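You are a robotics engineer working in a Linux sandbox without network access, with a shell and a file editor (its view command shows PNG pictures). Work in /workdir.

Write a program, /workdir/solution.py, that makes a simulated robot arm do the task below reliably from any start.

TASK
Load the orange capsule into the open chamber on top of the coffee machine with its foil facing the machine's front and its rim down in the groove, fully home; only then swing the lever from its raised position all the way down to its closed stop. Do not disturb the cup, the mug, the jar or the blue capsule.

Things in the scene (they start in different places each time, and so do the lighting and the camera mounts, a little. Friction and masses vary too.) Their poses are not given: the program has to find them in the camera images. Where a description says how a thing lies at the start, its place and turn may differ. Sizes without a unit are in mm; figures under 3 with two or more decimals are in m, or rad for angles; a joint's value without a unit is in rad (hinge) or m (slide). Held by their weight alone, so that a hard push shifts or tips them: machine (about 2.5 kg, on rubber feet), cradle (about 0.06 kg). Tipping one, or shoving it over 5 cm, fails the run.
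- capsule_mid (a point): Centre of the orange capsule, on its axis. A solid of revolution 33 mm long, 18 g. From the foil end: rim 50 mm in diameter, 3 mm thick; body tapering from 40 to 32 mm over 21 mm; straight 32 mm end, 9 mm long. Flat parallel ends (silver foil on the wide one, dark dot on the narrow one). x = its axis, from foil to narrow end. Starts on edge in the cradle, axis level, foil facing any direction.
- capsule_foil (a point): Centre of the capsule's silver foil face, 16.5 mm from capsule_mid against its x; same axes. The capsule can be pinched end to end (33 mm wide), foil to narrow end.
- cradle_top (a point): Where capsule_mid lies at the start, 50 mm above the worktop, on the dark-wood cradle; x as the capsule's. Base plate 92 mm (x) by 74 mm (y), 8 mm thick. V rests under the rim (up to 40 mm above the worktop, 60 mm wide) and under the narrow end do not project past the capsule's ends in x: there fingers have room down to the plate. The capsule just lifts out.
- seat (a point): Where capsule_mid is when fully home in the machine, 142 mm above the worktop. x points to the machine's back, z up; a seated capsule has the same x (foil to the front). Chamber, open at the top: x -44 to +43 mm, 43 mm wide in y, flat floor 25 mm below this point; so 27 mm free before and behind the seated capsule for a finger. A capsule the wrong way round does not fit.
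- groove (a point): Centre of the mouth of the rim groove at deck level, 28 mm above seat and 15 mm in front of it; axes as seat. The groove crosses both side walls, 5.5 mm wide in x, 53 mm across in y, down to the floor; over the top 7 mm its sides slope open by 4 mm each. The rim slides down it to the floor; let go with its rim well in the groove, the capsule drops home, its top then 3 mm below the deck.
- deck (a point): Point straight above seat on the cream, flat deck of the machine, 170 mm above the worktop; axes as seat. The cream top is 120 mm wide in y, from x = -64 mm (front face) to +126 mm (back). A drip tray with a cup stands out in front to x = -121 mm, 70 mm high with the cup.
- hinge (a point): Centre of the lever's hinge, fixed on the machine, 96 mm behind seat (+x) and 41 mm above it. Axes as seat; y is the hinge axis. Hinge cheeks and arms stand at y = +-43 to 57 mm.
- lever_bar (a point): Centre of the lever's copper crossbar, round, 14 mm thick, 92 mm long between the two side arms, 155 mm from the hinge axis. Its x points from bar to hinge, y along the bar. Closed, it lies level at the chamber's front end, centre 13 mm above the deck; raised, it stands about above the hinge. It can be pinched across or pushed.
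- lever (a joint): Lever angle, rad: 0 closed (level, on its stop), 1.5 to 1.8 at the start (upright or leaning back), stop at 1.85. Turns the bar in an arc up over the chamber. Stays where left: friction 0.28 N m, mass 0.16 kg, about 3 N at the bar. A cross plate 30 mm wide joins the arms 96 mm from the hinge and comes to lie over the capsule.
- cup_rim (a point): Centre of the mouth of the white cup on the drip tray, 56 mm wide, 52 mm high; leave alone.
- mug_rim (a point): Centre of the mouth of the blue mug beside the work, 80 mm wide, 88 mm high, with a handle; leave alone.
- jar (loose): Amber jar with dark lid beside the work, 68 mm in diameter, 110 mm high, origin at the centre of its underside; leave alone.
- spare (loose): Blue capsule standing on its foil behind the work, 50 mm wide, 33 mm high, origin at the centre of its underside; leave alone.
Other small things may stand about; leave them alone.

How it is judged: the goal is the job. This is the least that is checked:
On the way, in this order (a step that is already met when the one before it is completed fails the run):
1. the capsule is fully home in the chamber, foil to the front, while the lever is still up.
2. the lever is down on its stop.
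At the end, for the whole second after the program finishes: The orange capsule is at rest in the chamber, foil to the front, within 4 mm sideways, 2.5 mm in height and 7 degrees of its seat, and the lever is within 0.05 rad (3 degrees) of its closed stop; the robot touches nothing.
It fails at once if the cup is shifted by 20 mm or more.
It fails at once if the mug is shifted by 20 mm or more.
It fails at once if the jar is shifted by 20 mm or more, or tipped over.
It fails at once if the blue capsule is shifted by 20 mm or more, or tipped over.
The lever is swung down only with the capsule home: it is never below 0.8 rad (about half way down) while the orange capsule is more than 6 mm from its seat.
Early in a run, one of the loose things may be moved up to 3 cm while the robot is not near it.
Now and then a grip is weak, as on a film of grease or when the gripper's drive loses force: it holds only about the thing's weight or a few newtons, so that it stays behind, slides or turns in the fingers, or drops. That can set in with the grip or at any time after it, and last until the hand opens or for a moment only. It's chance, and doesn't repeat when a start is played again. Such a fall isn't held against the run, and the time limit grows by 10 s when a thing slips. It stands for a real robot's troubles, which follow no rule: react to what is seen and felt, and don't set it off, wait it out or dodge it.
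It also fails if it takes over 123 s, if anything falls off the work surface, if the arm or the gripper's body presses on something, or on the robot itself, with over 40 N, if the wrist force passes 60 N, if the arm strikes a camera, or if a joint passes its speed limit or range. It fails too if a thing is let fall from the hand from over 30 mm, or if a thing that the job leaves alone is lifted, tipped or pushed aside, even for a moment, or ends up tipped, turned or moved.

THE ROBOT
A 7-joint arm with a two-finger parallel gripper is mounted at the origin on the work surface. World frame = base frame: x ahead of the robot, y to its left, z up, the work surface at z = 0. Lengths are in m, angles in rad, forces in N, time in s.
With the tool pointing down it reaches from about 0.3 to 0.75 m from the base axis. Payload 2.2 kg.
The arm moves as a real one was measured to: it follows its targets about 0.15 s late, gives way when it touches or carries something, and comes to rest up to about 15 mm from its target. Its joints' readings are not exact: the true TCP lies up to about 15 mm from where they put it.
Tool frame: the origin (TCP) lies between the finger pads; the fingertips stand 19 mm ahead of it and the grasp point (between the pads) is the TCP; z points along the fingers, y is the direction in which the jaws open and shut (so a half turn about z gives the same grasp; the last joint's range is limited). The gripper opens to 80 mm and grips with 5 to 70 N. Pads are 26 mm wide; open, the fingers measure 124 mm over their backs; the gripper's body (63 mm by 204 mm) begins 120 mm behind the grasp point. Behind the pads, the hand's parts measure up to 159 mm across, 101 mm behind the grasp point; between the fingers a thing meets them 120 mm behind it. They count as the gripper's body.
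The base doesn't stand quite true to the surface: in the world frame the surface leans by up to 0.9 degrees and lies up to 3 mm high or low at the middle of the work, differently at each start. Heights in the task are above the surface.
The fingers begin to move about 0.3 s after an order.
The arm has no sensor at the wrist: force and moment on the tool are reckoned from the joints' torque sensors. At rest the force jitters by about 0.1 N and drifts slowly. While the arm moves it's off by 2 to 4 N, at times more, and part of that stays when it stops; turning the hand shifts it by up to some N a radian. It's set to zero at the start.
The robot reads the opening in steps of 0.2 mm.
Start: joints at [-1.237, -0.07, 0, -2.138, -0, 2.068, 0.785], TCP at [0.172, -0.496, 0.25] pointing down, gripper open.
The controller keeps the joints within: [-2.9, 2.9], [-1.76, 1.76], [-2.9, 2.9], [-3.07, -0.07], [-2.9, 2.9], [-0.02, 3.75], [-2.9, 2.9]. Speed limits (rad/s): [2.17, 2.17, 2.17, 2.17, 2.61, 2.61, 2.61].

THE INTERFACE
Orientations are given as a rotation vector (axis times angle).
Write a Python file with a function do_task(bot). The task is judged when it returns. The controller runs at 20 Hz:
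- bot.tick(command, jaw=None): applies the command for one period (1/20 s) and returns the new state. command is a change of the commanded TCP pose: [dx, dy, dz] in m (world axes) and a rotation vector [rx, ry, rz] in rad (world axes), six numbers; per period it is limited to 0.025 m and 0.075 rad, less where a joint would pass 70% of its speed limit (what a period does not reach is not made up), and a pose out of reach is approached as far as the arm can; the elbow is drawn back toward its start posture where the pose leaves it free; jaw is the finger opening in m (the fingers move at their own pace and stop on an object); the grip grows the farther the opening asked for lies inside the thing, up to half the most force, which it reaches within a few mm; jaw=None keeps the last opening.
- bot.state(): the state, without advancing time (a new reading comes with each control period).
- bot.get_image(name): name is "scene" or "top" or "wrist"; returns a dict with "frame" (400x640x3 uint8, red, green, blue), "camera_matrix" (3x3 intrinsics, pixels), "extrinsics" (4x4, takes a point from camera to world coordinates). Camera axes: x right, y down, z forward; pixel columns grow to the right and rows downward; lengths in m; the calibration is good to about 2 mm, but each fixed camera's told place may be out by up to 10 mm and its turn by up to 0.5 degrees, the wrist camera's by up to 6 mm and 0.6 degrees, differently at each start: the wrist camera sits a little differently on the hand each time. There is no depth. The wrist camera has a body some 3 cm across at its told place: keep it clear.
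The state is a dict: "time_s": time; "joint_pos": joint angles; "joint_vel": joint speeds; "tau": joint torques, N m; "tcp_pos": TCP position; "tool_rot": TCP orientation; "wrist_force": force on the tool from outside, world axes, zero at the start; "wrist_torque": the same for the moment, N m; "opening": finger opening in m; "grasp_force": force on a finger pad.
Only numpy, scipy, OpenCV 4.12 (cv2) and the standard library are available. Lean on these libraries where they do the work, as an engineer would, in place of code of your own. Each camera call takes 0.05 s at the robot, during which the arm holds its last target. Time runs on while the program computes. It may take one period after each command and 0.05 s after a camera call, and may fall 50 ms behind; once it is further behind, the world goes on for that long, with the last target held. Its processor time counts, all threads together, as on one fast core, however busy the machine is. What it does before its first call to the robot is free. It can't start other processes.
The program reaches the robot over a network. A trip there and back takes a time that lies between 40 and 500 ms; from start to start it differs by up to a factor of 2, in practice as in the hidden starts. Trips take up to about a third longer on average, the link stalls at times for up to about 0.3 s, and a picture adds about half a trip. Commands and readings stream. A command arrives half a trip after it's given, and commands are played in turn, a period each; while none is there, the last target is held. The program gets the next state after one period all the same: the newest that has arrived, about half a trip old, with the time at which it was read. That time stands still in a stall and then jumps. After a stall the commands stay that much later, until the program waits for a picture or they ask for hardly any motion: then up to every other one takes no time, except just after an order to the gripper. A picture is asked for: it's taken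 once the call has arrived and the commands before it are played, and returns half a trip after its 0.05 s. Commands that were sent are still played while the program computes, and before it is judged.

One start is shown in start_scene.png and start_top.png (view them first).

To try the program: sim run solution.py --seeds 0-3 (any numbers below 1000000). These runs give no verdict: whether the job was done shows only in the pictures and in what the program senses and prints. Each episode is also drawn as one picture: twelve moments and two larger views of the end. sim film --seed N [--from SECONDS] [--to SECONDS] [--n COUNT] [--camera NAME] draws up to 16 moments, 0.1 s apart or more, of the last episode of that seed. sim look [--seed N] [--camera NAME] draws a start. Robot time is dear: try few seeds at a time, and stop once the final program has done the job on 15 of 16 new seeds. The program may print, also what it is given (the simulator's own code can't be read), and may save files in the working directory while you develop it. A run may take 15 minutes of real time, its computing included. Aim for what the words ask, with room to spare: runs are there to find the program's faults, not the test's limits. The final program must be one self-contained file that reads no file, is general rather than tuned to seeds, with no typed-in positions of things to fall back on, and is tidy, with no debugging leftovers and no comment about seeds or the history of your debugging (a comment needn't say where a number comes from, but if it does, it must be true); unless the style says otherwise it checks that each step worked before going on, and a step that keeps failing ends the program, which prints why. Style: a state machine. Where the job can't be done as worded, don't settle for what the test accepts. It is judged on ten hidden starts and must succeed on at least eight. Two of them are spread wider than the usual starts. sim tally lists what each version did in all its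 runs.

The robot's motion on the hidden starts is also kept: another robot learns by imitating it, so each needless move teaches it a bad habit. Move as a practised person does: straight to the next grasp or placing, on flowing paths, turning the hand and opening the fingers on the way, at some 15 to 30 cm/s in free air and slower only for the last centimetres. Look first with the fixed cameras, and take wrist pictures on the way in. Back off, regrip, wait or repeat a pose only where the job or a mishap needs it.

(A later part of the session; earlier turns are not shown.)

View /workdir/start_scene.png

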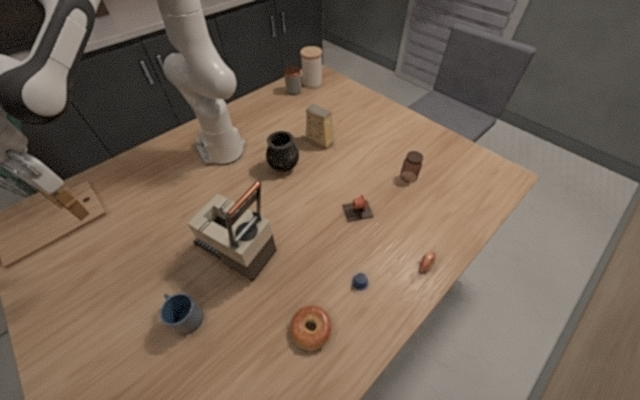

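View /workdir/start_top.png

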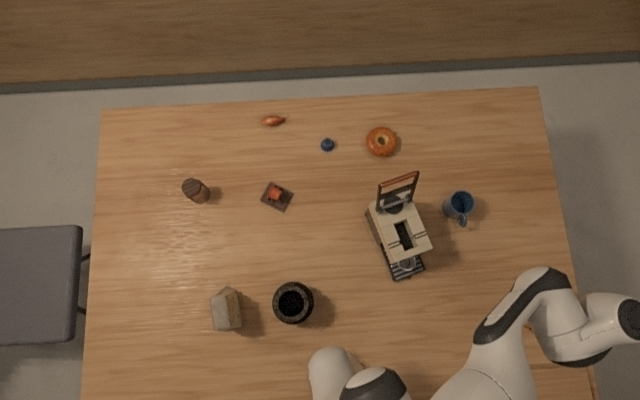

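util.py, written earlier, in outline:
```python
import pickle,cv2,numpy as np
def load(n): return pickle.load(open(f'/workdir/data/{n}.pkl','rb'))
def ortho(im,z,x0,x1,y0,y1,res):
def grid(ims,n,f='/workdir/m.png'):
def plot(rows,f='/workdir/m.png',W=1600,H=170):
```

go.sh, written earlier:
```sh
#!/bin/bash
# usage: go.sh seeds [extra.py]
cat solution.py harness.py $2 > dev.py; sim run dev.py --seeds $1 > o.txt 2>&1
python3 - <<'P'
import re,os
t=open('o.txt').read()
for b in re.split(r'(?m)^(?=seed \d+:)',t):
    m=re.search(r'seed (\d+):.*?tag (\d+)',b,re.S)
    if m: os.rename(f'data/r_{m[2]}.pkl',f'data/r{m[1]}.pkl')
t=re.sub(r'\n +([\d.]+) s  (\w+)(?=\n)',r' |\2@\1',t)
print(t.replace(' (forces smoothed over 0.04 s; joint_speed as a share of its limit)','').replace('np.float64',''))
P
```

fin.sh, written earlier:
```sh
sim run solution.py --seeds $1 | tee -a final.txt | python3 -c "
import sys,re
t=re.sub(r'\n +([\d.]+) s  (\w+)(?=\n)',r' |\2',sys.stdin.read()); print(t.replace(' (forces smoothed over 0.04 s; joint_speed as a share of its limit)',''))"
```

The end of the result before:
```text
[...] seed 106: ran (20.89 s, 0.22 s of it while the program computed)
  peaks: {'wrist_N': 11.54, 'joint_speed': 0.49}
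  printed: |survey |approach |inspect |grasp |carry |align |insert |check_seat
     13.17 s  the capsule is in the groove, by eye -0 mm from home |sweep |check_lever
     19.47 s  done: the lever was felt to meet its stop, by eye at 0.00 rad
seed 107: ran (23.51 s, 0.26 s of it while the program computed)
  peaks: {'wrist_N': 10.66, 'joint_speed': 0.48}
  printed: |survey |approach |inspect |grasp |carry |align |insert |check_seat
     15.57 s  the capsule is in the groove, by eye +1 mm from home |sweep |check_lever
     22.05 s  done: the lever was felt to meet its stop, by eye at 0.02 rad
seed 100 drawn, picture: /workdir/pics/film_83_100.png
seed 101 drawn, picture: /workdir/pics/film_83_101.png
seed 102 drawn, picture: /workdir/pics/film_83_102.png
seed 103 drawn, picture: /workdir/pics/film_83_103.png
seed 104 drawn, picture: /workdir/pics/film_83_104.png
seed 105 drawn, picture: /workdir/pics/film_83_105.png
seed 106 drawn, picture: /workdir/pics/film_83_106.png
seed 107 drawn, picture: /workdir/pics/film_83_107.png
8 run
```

```bash
cd /workdir; bash fin.sh 108-115 | grep -v drawn; python3 - <<'E'
from util import *; import glob
F=[cv2.imread(glob.glob(f'pics/film_*_{s}.png')[0])[...,::-1] for s in range(100,116)]
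grid([cv2.resize(f[675:975,150:500],None,fx=1.25,fy=1.25) for f in F],4)
grid([cv2.resize(np.hstack([f[20:225,50:270],f[470:675,950:1170]]),None,fx=1.1,fy=1.1) for f in F],4,'m2.png')
E
```

View /workdir/m.png

View /workdir/m2.png

```text
seed 108: ran (23.16 s, 0.3 s of it while the program computed)
  peaks: {'wrist_N': 14.61, 'joint_speed': 0.49}
  printed: |survey |approach |inspect |grasp |carry |align |insert |check_seat
     15.40 s  the capsule is in the groove, by eye +5 mm from home |sweep |check_lever
     21.73 s  done: the lever was felt to meet its stop, by eye at 0.03 rad
seed 109: ran (21.57 s, 0.28 s of it while the program computed)
  peaks: {'wrist_N': 10.95, 'joint_speed': 0.48}
  printed: |survey |approach |inspect |grasp |carry |align |insert |check_seat
     14.03 s  the capsule is in the groove, by eye -0 mm from home |sweep |check_lever
     20.16 s  done: the lever was felt to meet its stop, by eye at 0.01 rad
seed 110: ran (23.56 s, 0.27 s of it while the program computed)
  peaks: {'wrist_N': 11.32, 'joint_speed': 0.49}
  printed: |survey |approach |inspect |grasp |carry |align |insert |check_seat
     15.62 s  the capsule is in the groove, by eye +0 mm from home |sweep |check_lever
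     22.07 s  done: the lever was felt to meet its stop, by eye at 0.04 rad
seed 111: ran (20.68 s, 0.28 s of it while the program computed)
  peaks: {'wrist_N': 9.59, 'joint_speed': 0.46}
  printed: |survey |approach |inspect |grasp |carry |align |insert |check_seat
     13.14 s  the capsule is in the groove, by eye -0 mm from home |sweep |check_lever
     19.29 s  done: the lever was felt to meet its stop, by eye at 0.02 rad
seed 112: ran (21.65 s, 0.26 s of it while the program computed)
  peaks: {'wrist_N': 12.53, 'joint_speed': 0.48}
  printed: |survey |approach |inspect |grasp |carry |align |insert |check_seat
     13.84 s  the capsule is in the groove, by eye +2 mm from home |sweep |check_lever
     20.23 s  done: the lever was felt to meet its stop, by eye at 0.02 rad
seed 113: ran (22.13 s, 0.27 s of it while the program computed)
  peaks: {'wrist_N': 10.32, 'joint_speed': 0.55}
  printed: |survey |approach |inspect |grasp |carry |align |insert |check_seat
     14.48 s  the capsule is in the groove, by eye +4 mm from home |sweep |check_lever
     20.72 s  done: the lever was felt to meet its stop, by eye at -0.04 rad
seed 114: ran (19.77 s, 0.23 s of it while the program computed)
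  peaks: {'wrist_N': 13.72, 'joint_speed': 0.52}
  printed: |survey |approach |inspect |grasp |carry |align |insert |check_seat
     12.22 s  the capsule is in the groove, by eye +0 mm from home |sweep |check_lever
     18.38 s  done: the lever was felt to meet its stop, by eye at 0.04 rad
seed 115: ran (21.88 s, 0.21 s of it while the program computed)
  peaks: {'wrist_N': 12.54, 'joint_speed': 0.51}
  printed: |survey |approach |inspect |grasp |carry |align |insert |check_seat
     11.70 s  the capsule is in the groove, by eye +4 mm from home |sweep |check_lever
     17.88 s  the lever is not down yet |sweep |check_lever
     20.49 s  done: the lever was felt to meet its stop, by eye at 0.02 rad
8 run
```

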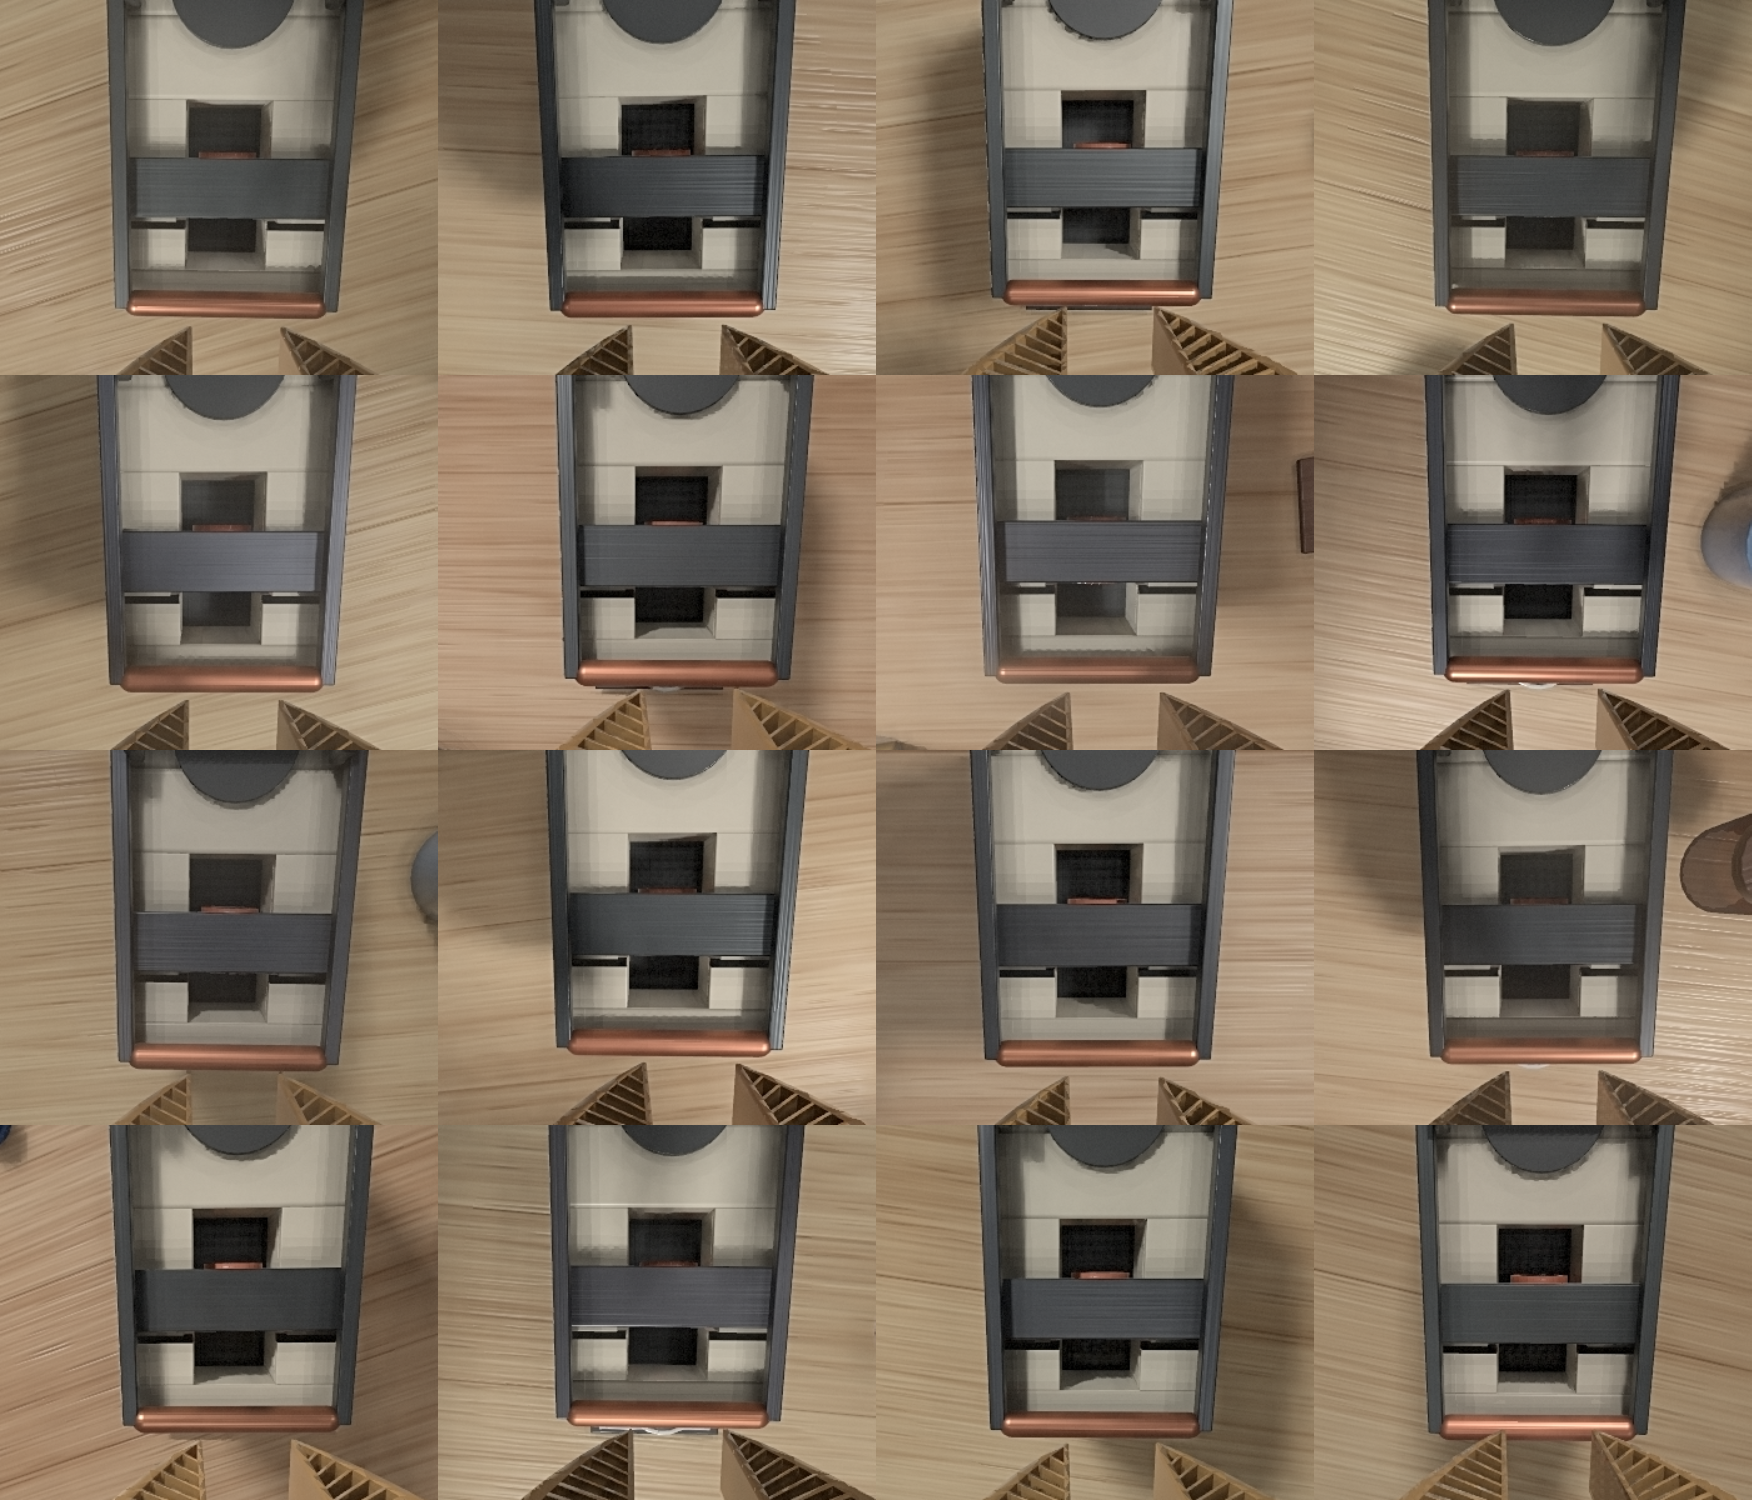

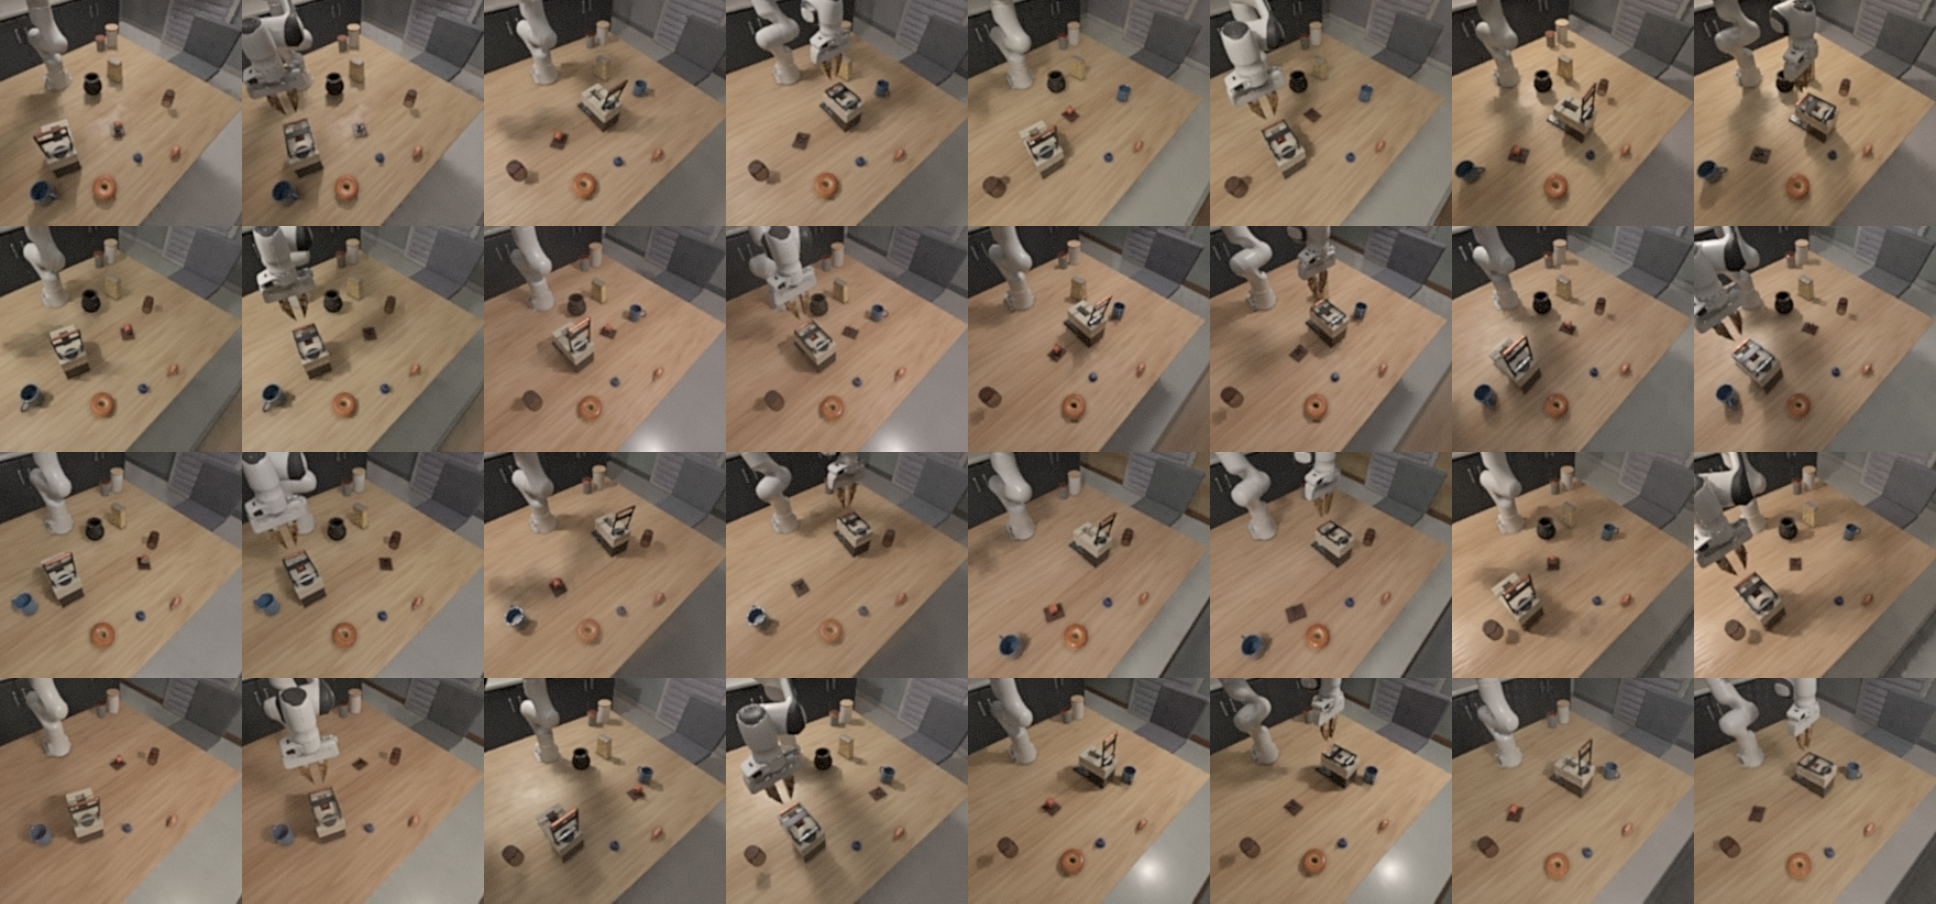

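```bash
cd /workdir && sim tally 2>&1 | tail -40; python3 -c "import ast;ast.parse(open('solution.py').read());print('parses')"; grep -n -i -E "seed|debug|open\(|imwrite|np\.save|np\.load" solution.py; wc -l solution.py
```

```text
versions 1-7: 49 runs
version 8, dev.py: 4 runs, on seeds 15,18,24-25; peak wrist force 9 N, highest fall 4 mm, largest shift of a thing to be left alone 2 mm
version 9, dev.py: 3 runs, on seeds 2-3,14; peak wrist force 12 N, highest fall 13 mm, largest shift of a thing to be left alone 4 mm
version 10, dev.py: 4 runs, on seeds 26-29; peak wrist force 25 N, highest fall 18 mm, largest shift of a thing to be left alone 6 mm
version 11, dev.py: 1 runs, on seeds 30; peak wrist force 19 N, highest fall 5 mm, largest shift of a thing to be left alone 2 mm
version 12, dev.py: 3 runs, on seeds 27-29; peak wrist force 26 N, highest fall 32 mm, largest shift of a thing to be left alone 5 mm
version 13, dev.py: 1 runs, on seeds 13; peak wrist force 33 N, highest fall 5 mm, largest shift of a thing to be left alone 2 mm
version 14, dev.py: 2 runs, on seeds 27-28; peak wrist force 22 N, highest fall 16 mm, largest shift of a thing to be left alone 5 mm
version 15, dev.py: 3 runs, on seeds 27-29; peak wrist force 10 N, highest fall 22 mm, largest shift of a thing to be left alone 4 mm
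version 16, dev.py: 2 runs, on seeds 28-29; peak wrist force 11 N, highest fall 22 mm, largest shift of a thing to be left alone 4 mm
version 17, dev.py: 2 runs, on seeds 27-28; peak wrist force 15 N, highest fall 17 mm, largest shift of a thing to be left alone 4 mm
version 18, dev.py: 1 runs, on seeds 27; peak wrist force 15 N, highest fall 17 mm, largest shift of a thing to be left alone 0 mm
version 19, solution.py as it stands: 16 runs, on seeds 100-115; peak wrist force 15 N, highest fall 13 mm, largest shift of a thing to be left alone 4 mm
parses
1361 solution.py
```

```bash
cd /workdir && sim --help 2>&1 | head -40; sim tally --help 2>&1 | head; sim film --help 2>&1 | head -20; ls -t | head -50; ls data | head -30; ls data | wc -l; cat harness.py | head -80; cat go.sh
```

```text
usage: sim [-h] {run,look,film,tally} ...

positional arguments:
  {run,look,film,tally}

options:
  -h, --help            show this help message and exit
usage: sim tally [-h] [program]

positional arguments:
  program

options:
  -h, --help  show this help message and exit
usage: sim film [-h] [--seed SEED] [--from START] [--to STOP] [--n N]
                [--camera CAMERA]

options:
  -h, --help       show this help message and exit
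  --seed SEED
  --from START
  --to STOP
  --n N
  --camera CAMERA
m2.png
m.png
final.txt
pics
fin.sh
solution.py
data
o.txt
dev.py
solution_dev.py
x.py
sw.py
t8.py
harness.py
t7.py
drop.py
ed.py
t6.py
tr.py
w.py
go.sh
t5.py
fine.py
util.py
fine_body.py
t4.py
ribs.py
t3c.py
t3b.py
t3.py
t2.py
kin.py
probe1.py
p1_body.py
vis.py
t1.py
probe0.py
start_scene.png
start_top.png
fing.pkl
p1.pkl
r0.pkl
r1.pkl
r10.pkl
r11.pkl
r12.pkl
r13.pkl
r14.pkl
r15.pkl
r16.pkl
r17.pkl
r18.pkl
r19.pkl
r2.pkl
r20.pkl
r21.pkl
r22.pkl
r23.pkl
r24.pkl
r25.pkl
r26.pkl
r27.pkl
r28.pkl
r29.pkl
r3.pkl
r30.pkl
r4.pkl
r5.pkl
r6.pkl
57

import pickle as _pk
np.set_printoptions(precision=1,suppress=True,linewidth=200)
_do=do_task
class _Rec:
    def __init__(s,b): s.b=b;s.log=[];s.pics=[];s.notes=[]
    def state(s): return s.b.state()
    def tick(s,c,jaw=None):
        st=s.b.tick(c,jaw); a=_job[0].arm; s.log.append((a.wanted,a.sent,jaw,st,difference(a.past[a.lag],pose(st["tcp_pos"],st["tool_rot"])),a.trim)); return st
    def get_image(s,n):
        im=s.b.get_image(n); j=_job[0]; s.pics.append((n,im,s.b.state(),{k:(v.copy() if hasattr(v,'copy') else v) for k,v in vars(j).items() if isinstance(v,(np.ndarray,float,int))},s.notes[-1][1])); return im
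_job=[]
_i=Job.__init__
def _init(s,b): _job[:]=[s]; _i(s,b)
Job.__init__=_init
_s=Job.say
def _say(s,t):
    if ' ' not in t: s.arm.bot.notes.append((len(s.arm.bot.log),t))
    _s(s,t)
Job.say=_say
def do_task(bot):
    r=_Rec(bot)
    try: _do(r)
    finally:
        tag="%d"%(abs(r.pics[0][1]["extrinsics"][0][3])*1e9%10000000); print("tag",tag)
        _pk.dump((r.log,r.pics,r.notes),open(f"/workdir/data/r_{tag}.pkl","wb"))
#!/bin/bash
# usage: go.sh seeds [extra.py]
cat solution.py harness.py $2 > dev.py; sim run dev.py --seeds $1 > o.txt 2>&1
python3 - <<'P'
import re,os
t=open('o.txt').read()
for b in re.split(r'(?m)^(?=seed \d+:)',t):
    m=re.search(r'seed (\d+):.*?tag (\d+)',b,re.S)
    if m: os.rename(f'data/r_{m[2]}.pkl',f'data/r{m[1]}.pkl')
t=re.sub(r'\n +([\d.]+) s  (\w+)(?=\n)',r' |\2@\1',t)
print(t.replace(' (forces smoothed over 0.04 s; joint_speed as a share of its limit)','').replace('np.float64',''))
P
```

```bash
cd /workdir && grep -E "^seed" final.txt; head -40 final.txt; cat fin.sh; ls pics | head -80
```

```text
seed 100: ran (22.19 s, 0.3 s of it while the program computed)
seed 101: ran (21.02 s, 0.29 s of it while the program computed)
seed 102: ran (21.13 s, 0.28 s of it while the program computed)
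seed 103: ran (20.93 s, 0.3 s of it while the program computed)
seed 104: ran (22.19 s, 0.31 s of it while the program computed)
seed 105: ran (22.85 s, 0.33 s of it while the program computed)
seed 106: ran (20.89 s, 0.22 s of it while the program computed)
seed 107: ran (23.51 s, 0.26 s of it while the program computed)
seed 100 drawn, picture: /workdir/pics/film_83_100.png
seed 101 drawn, picture: /workdir/pics/film_83_101.png
seed 102 drawn, picture: /workdir/pics/film_83_102.png
seed 103 drawn, picture: /workdir/pics/film_83_103.png
seed 104 drawn, picture: /workdir/pics/film_83_104.png
seed 105 drawn, picture: /workdir/pics/film_83_105.png
seed 106 drawn, picture: /workdir/pics/film_83_106.png
seed 107 drawn, picture: /workdir/pics/film_83_107.png
seed 108: ran (23.16 s, 0.3 s of it while the program computed)
seed 109: ran (21.57 s, 0.28 s of it while the program computed)
seed 110: ran (23.56 s, 0.27 s of it while the program computed)
seed 111: ran (20.68 s, 0.28 s of it while the program computed)
seed 112: ran (21.65 s, 0.26 s of it while the program computed)
seed 113: ran (22.13 s, 0.27 s of it while the program computed)
seed 114: ran (19.77 s, 0.23 s of it while the program computed)
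seed 115: ran (21.88 s, 0.21 s of it while the program computed)
seed 108 drawn, picture: /workdir/pics/film_91_108.png
seed 109 drawn, picture: /workdir/pics/film_91_109.png
seed 110 drawn, picture: /workdir/pics/film_91_110.png
seed 111 drawn, picture: /workdir/pics/film_91_111.png
seed 112 drawn, picture: /workdir/pics/film_91_112.png
seed 113 drawn, picture: /workdir/pics/film_91_113.png
seed 114 drawn, picture: /workdir/pics/film_91_114.png
seed 115 drawn, picture: /workdir/pics/film_91_115.png
seed 100: ran (22.19 s, 0.3 s of it while the program computed)
  peaks (forces smoothed over 0.04 s; joint_speed as a share of its limit): {'wrist_N': 10.0, 'joint_speed': 0.51}
  printed:
      0.00 s  survey
      0.73 s  approach
      4.17 s  inspect
      4.67 s  grasp
      6.68 s  carry
      9.86 s  align
     10.33 s  insert
     14.04 s  check_seat
     14.53 s  the capsule is in the groove, by eye +1 mm from home
     14.53 s  sweep
     20.29 s  check_lever
     20.75 s  done: the lever was felt to meet its stop, by eye at 0.02 rad
seed 101: ran (21.02 s, 0.29 s of it while the program computed)
  peaks (forces smoothed over 0.04 s; joint_speed as a share of its limit): {'wrist_N': 7.68, 'joint_speed': 0.51}
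  printed:
      0.00 s  survey
      0.72 s  approach
      3.37 s  inspect
      3.83 s  grasp
      5.98 s  carry
      8.08 s  align
      8.59 s  insert
     12.64 s  check_seat
     13.31 s  the capsule is in the groove, by eye +3 mm from home
     13.31 s  sweep
     19.16 s  check_lever
     19.59 s  done: the lever was felt to meet its stop, by eye at 0.02 rad
seed 102: ran (21.13 s, 0.28 s of it while the program computed)
  peaks (forces smoothed over 0.04 s; joint_speed as a share of its limit): {'wrist_N': 7.66, 'joint_speed': 0.51}
  printed:
      0.00 s  survey
      0.62 s  approach
      3.89 s  inspect
      4.33 s  grasp
      6.38 s  carry
      7.17 s  regrip
      7.17 s  carry
sim run solution.py --seeds $1 | tee -a final.txt | python3 -c "
import sys,re
t=re.sub(r'\n +([\d.]+) s  (\w+)(?=\n)',r' |\2',sys.stdin.read()); print(t.replace(' (forces smoothed over 0.04 s; joint_speed as a share of its limit)',''))"
film_25_1.png
film_27_0.png
film_27_1.png
film_31_2.png
film_31_3.png
film_31_4.png
film_31_5.png
film_39_10.png
film_39_11.png
film_39_13.png
film_39_6.png
film_39_7.png
film_39_8.png
film_39_9.png
film_43_14.png
film_43_15.png
film_43_16.png
film_43_17.png
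film_49_18.png
film_49_19.png
film_49_20.png
film_49_21.png
film_49_22.png
film_49_23.png
film_53_15.png
film_53_18.png
film_53_24.png
film_53_25.png
film_56_14.png
film_56_2.png
film_56_3.png
film_60_26.png
film_60_27.png
film_60_28.png
film_60_29.png
film_61_30.png
film_64_27.png
film_64_28.png
film_64_29.png
film_65_13.png
film_67_27.png
film_67_28.png
film_70_27.png
film_70_28.png
film_70_29.png
film_72_28.png
film_72_29.png
film_74_27.png
film_74_28.png
film_75_27.png
film_83_100.png
film_83_101.png
film_83_102.png
film_83_103.png
film_83_104.png
film_83_105.png
film_83_106.png
film_83_107.png
film_91_108.png
film_91_109.png
film_91_110.png
film_91_111.png
film_91_112.png
film_91_113.png
film_91_114.png
film_91_115.png
look_1.png
look_2.png
look_3.png
look_4.png
part_0_18.png
part_1_27.png
```

```bash
cd /workdir && sim film --seed 28 --n 2 --camera top; sim film --seed 100 --n 2 --camera top; python3 -c "
import pickle
for s in (28,29,30,13,2,3,14):
    l,p,n=pickle.load(open(f'data/r{s}.pkl','rb'))
    print(s,[(a[0],round(a[2]['time_s'],1)) for a in p if a[0]!='wrist'])
"; ls -t pics | head -3; python3 -c "
import cv2,glob,os
f=sorted(glob.glob('/workdir/pics/*'),key=os.path.getmtime)[-1];print(f,cv2.imread(f).shape)"
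```

```text
picture: /workdir/pics/part_2_28.png
picture: /workdir/pics/part_3_100.png
28 [('top', 0.3)]
29 [('top', 0.3)]
30 [('top', 0.3)]
13 [('top', 0.2)]
2 [('top', 0.3)]
3 [('top', 0.4), ('top', 9.8)]
14 [('top', 0.3)]
part_3_100.png
part_2_28.png
film_91_115.png
/workdir/pics/part_3_100.png (450, 1200, 3)
```

View /workdir/pics/part_2_28.png

```bash
cd /workdir && for s in $(seq 100 115); do for c in top scene; do f=$(sim film --seed $s --n 2 --camera $c | awk '{print $2}'); cp $f /tmp/${c}_$s.png; done; done; ls /tmp/top_*
```

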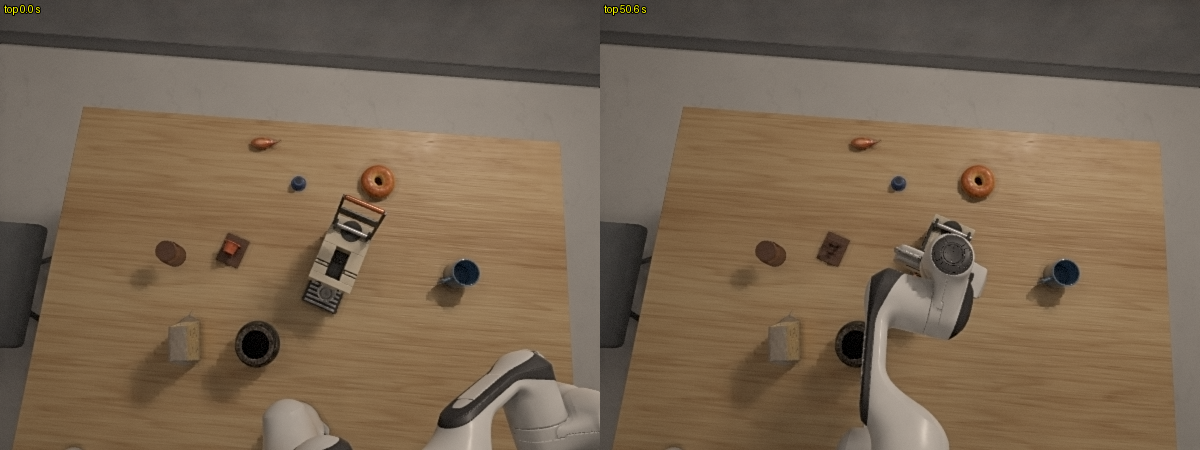

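```text
/tmp/top_100.png
/tmp/top_101.png
/tmp/top_102.png
/tmp/top_103.png
/tmp/top_104.png
/tmp/top_105.png
/tmp/top_106.png
/tmp/top_107.png
/tmp/top_108.png
/tmp/top_109.png
/tmp/top_110.png
/tmp/top_111.png
/tmp/top_112.png
/tmp/top_113.png
/tmp/top_114.png
/tmp/top_115.png
```

```bash
cd /workdir && cat > /tmp/df.py <<'E'
import cv2,numpy as np
for k,ss in enumerate((range(100,108),range(108,116))):
    T=[]
    for s in ss:
        im=cv2.imread(f'/tmp/top_{s}.png');a,b=im[:,:600],im[:,600:]
        ga,gb=[cv2.cvtColor(x,cv2.COLOR_BGR2GRAY).astype(float) for x in (a,b)]
        d=np.clip(128+3*(gb-ga),0,255).astype(np.uint8)
        o=(0.25*a+0.75*cv2.cvtColor(d,cv2.COLOR_GRAY2BGR)).astype(np.uint8)[90:400,80:560]
        o=cv2.resize(o,None,fx=1.5,fy=1.5,interpolation=cv2.INTER_CUBIC)
        cv2.putText(o,str(s),(5,20),0,.7,(0,255,255),2);T.append(o)
    cv2.imwrite(f'/tmp/d{k}.png',np.vstack([np.hstack(T[i:i+2]) for i in range(0,8,2)]))
E
python3 /tmp/df.py
```

View /tmp/d0.png

View /tmp/d1.png

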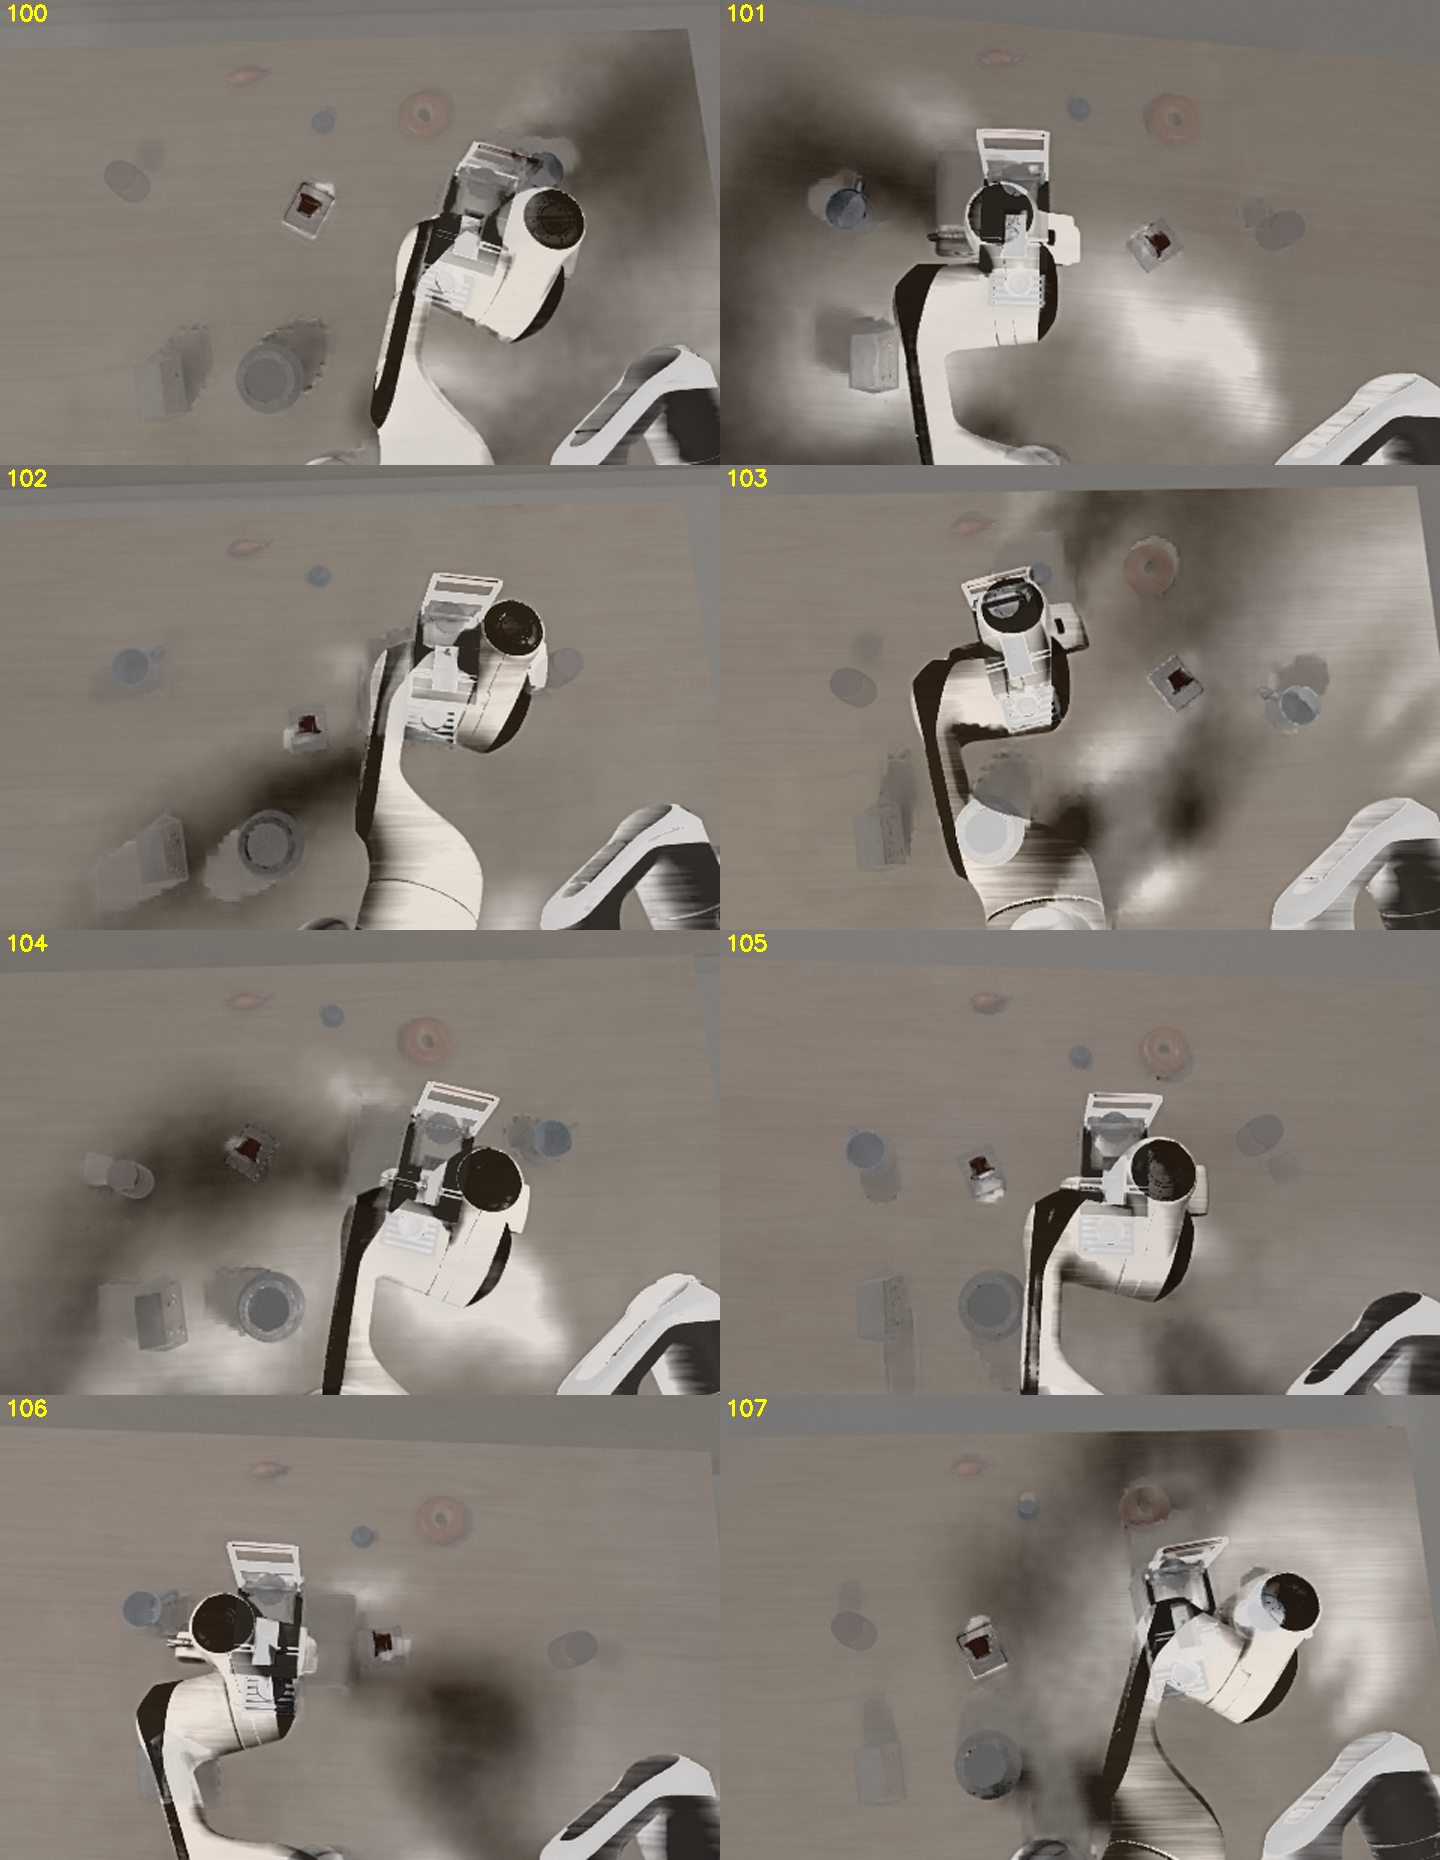

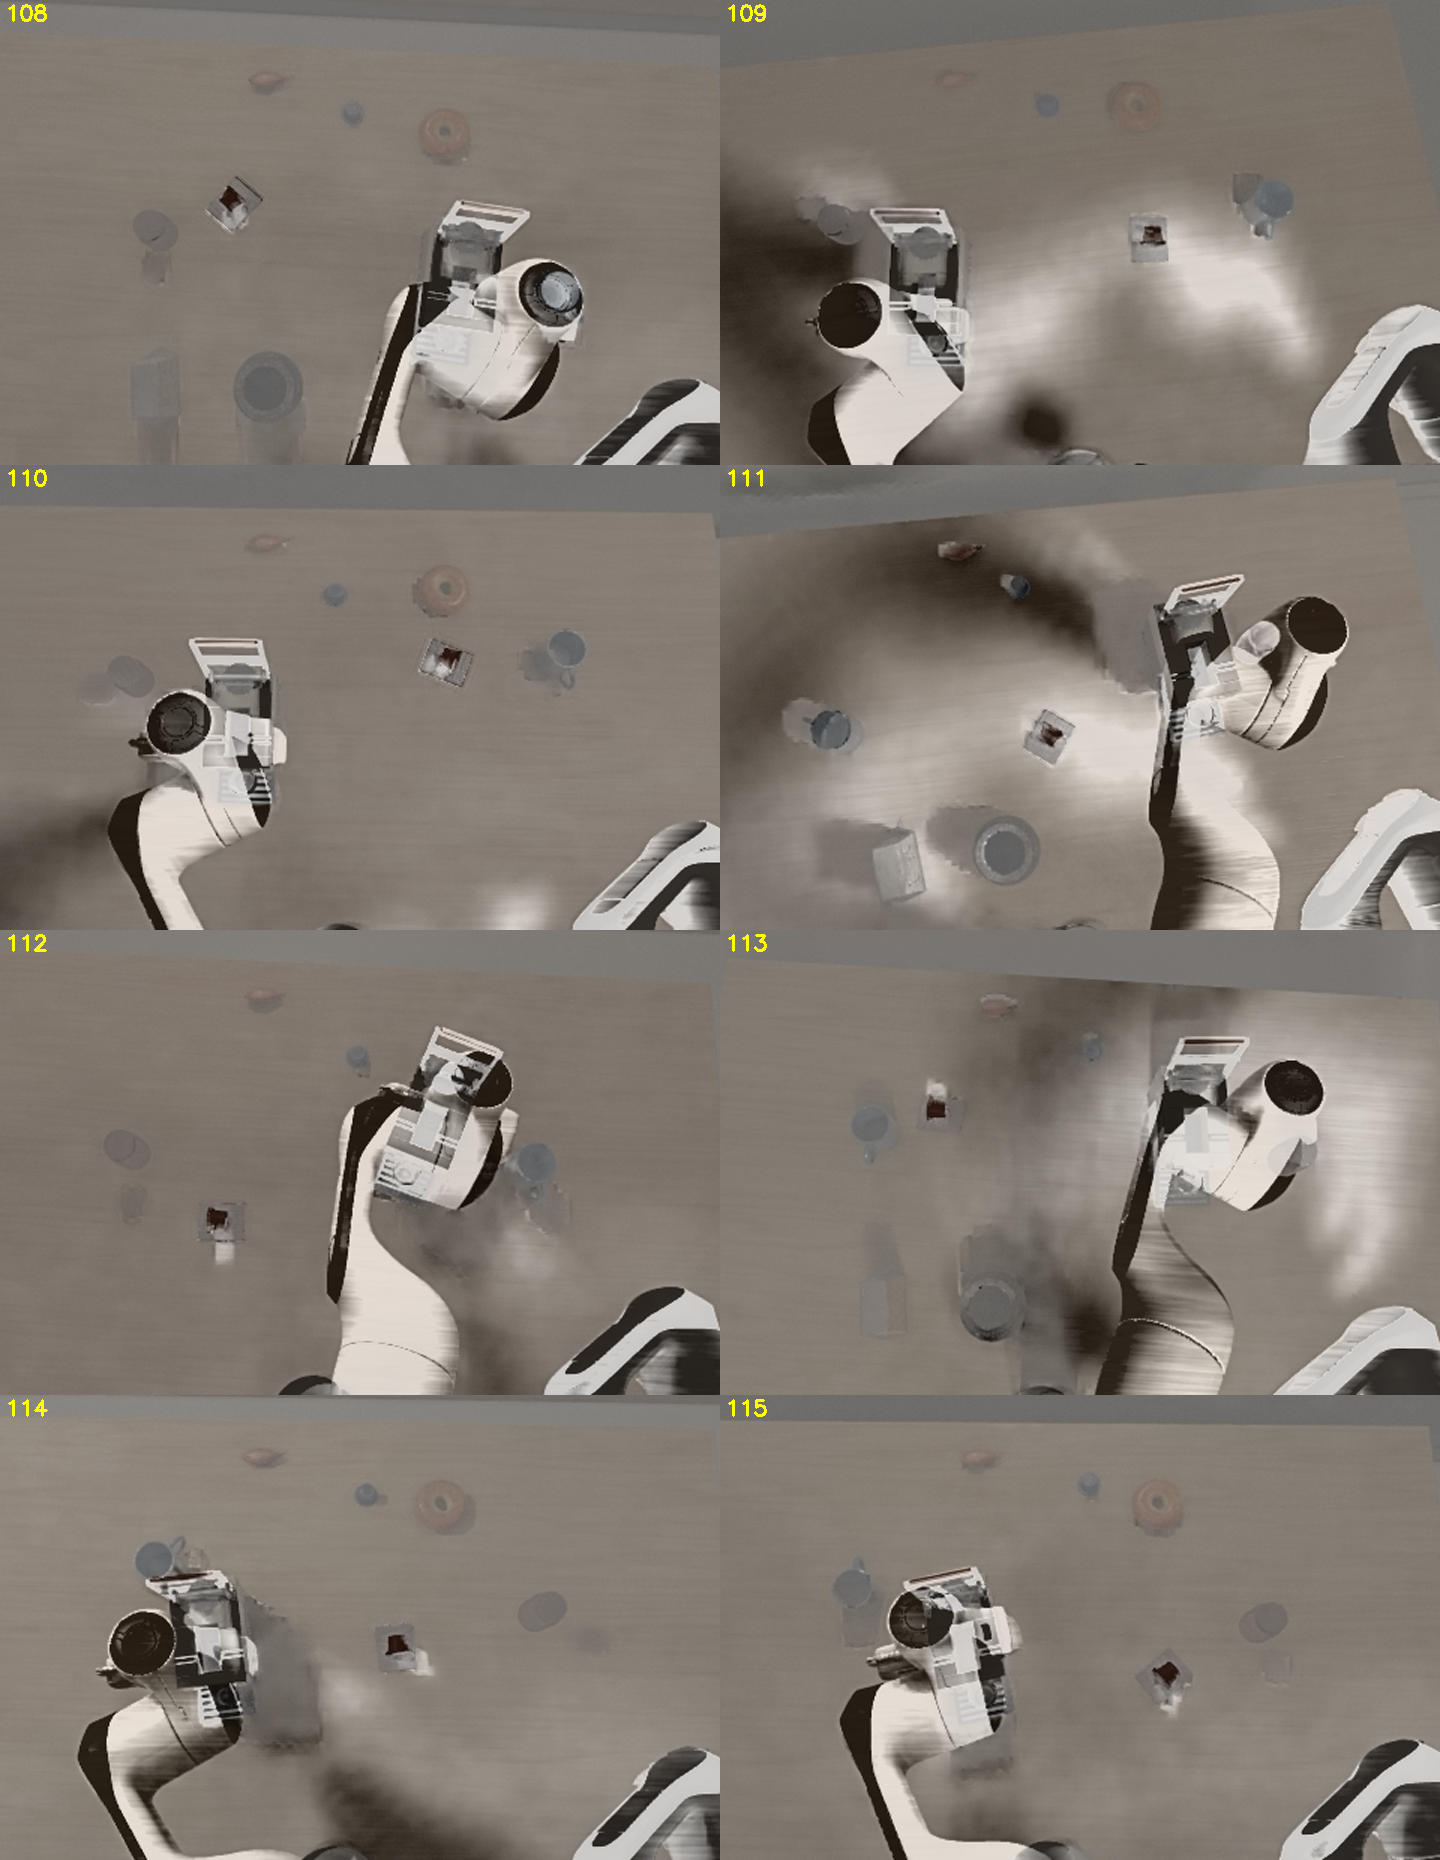

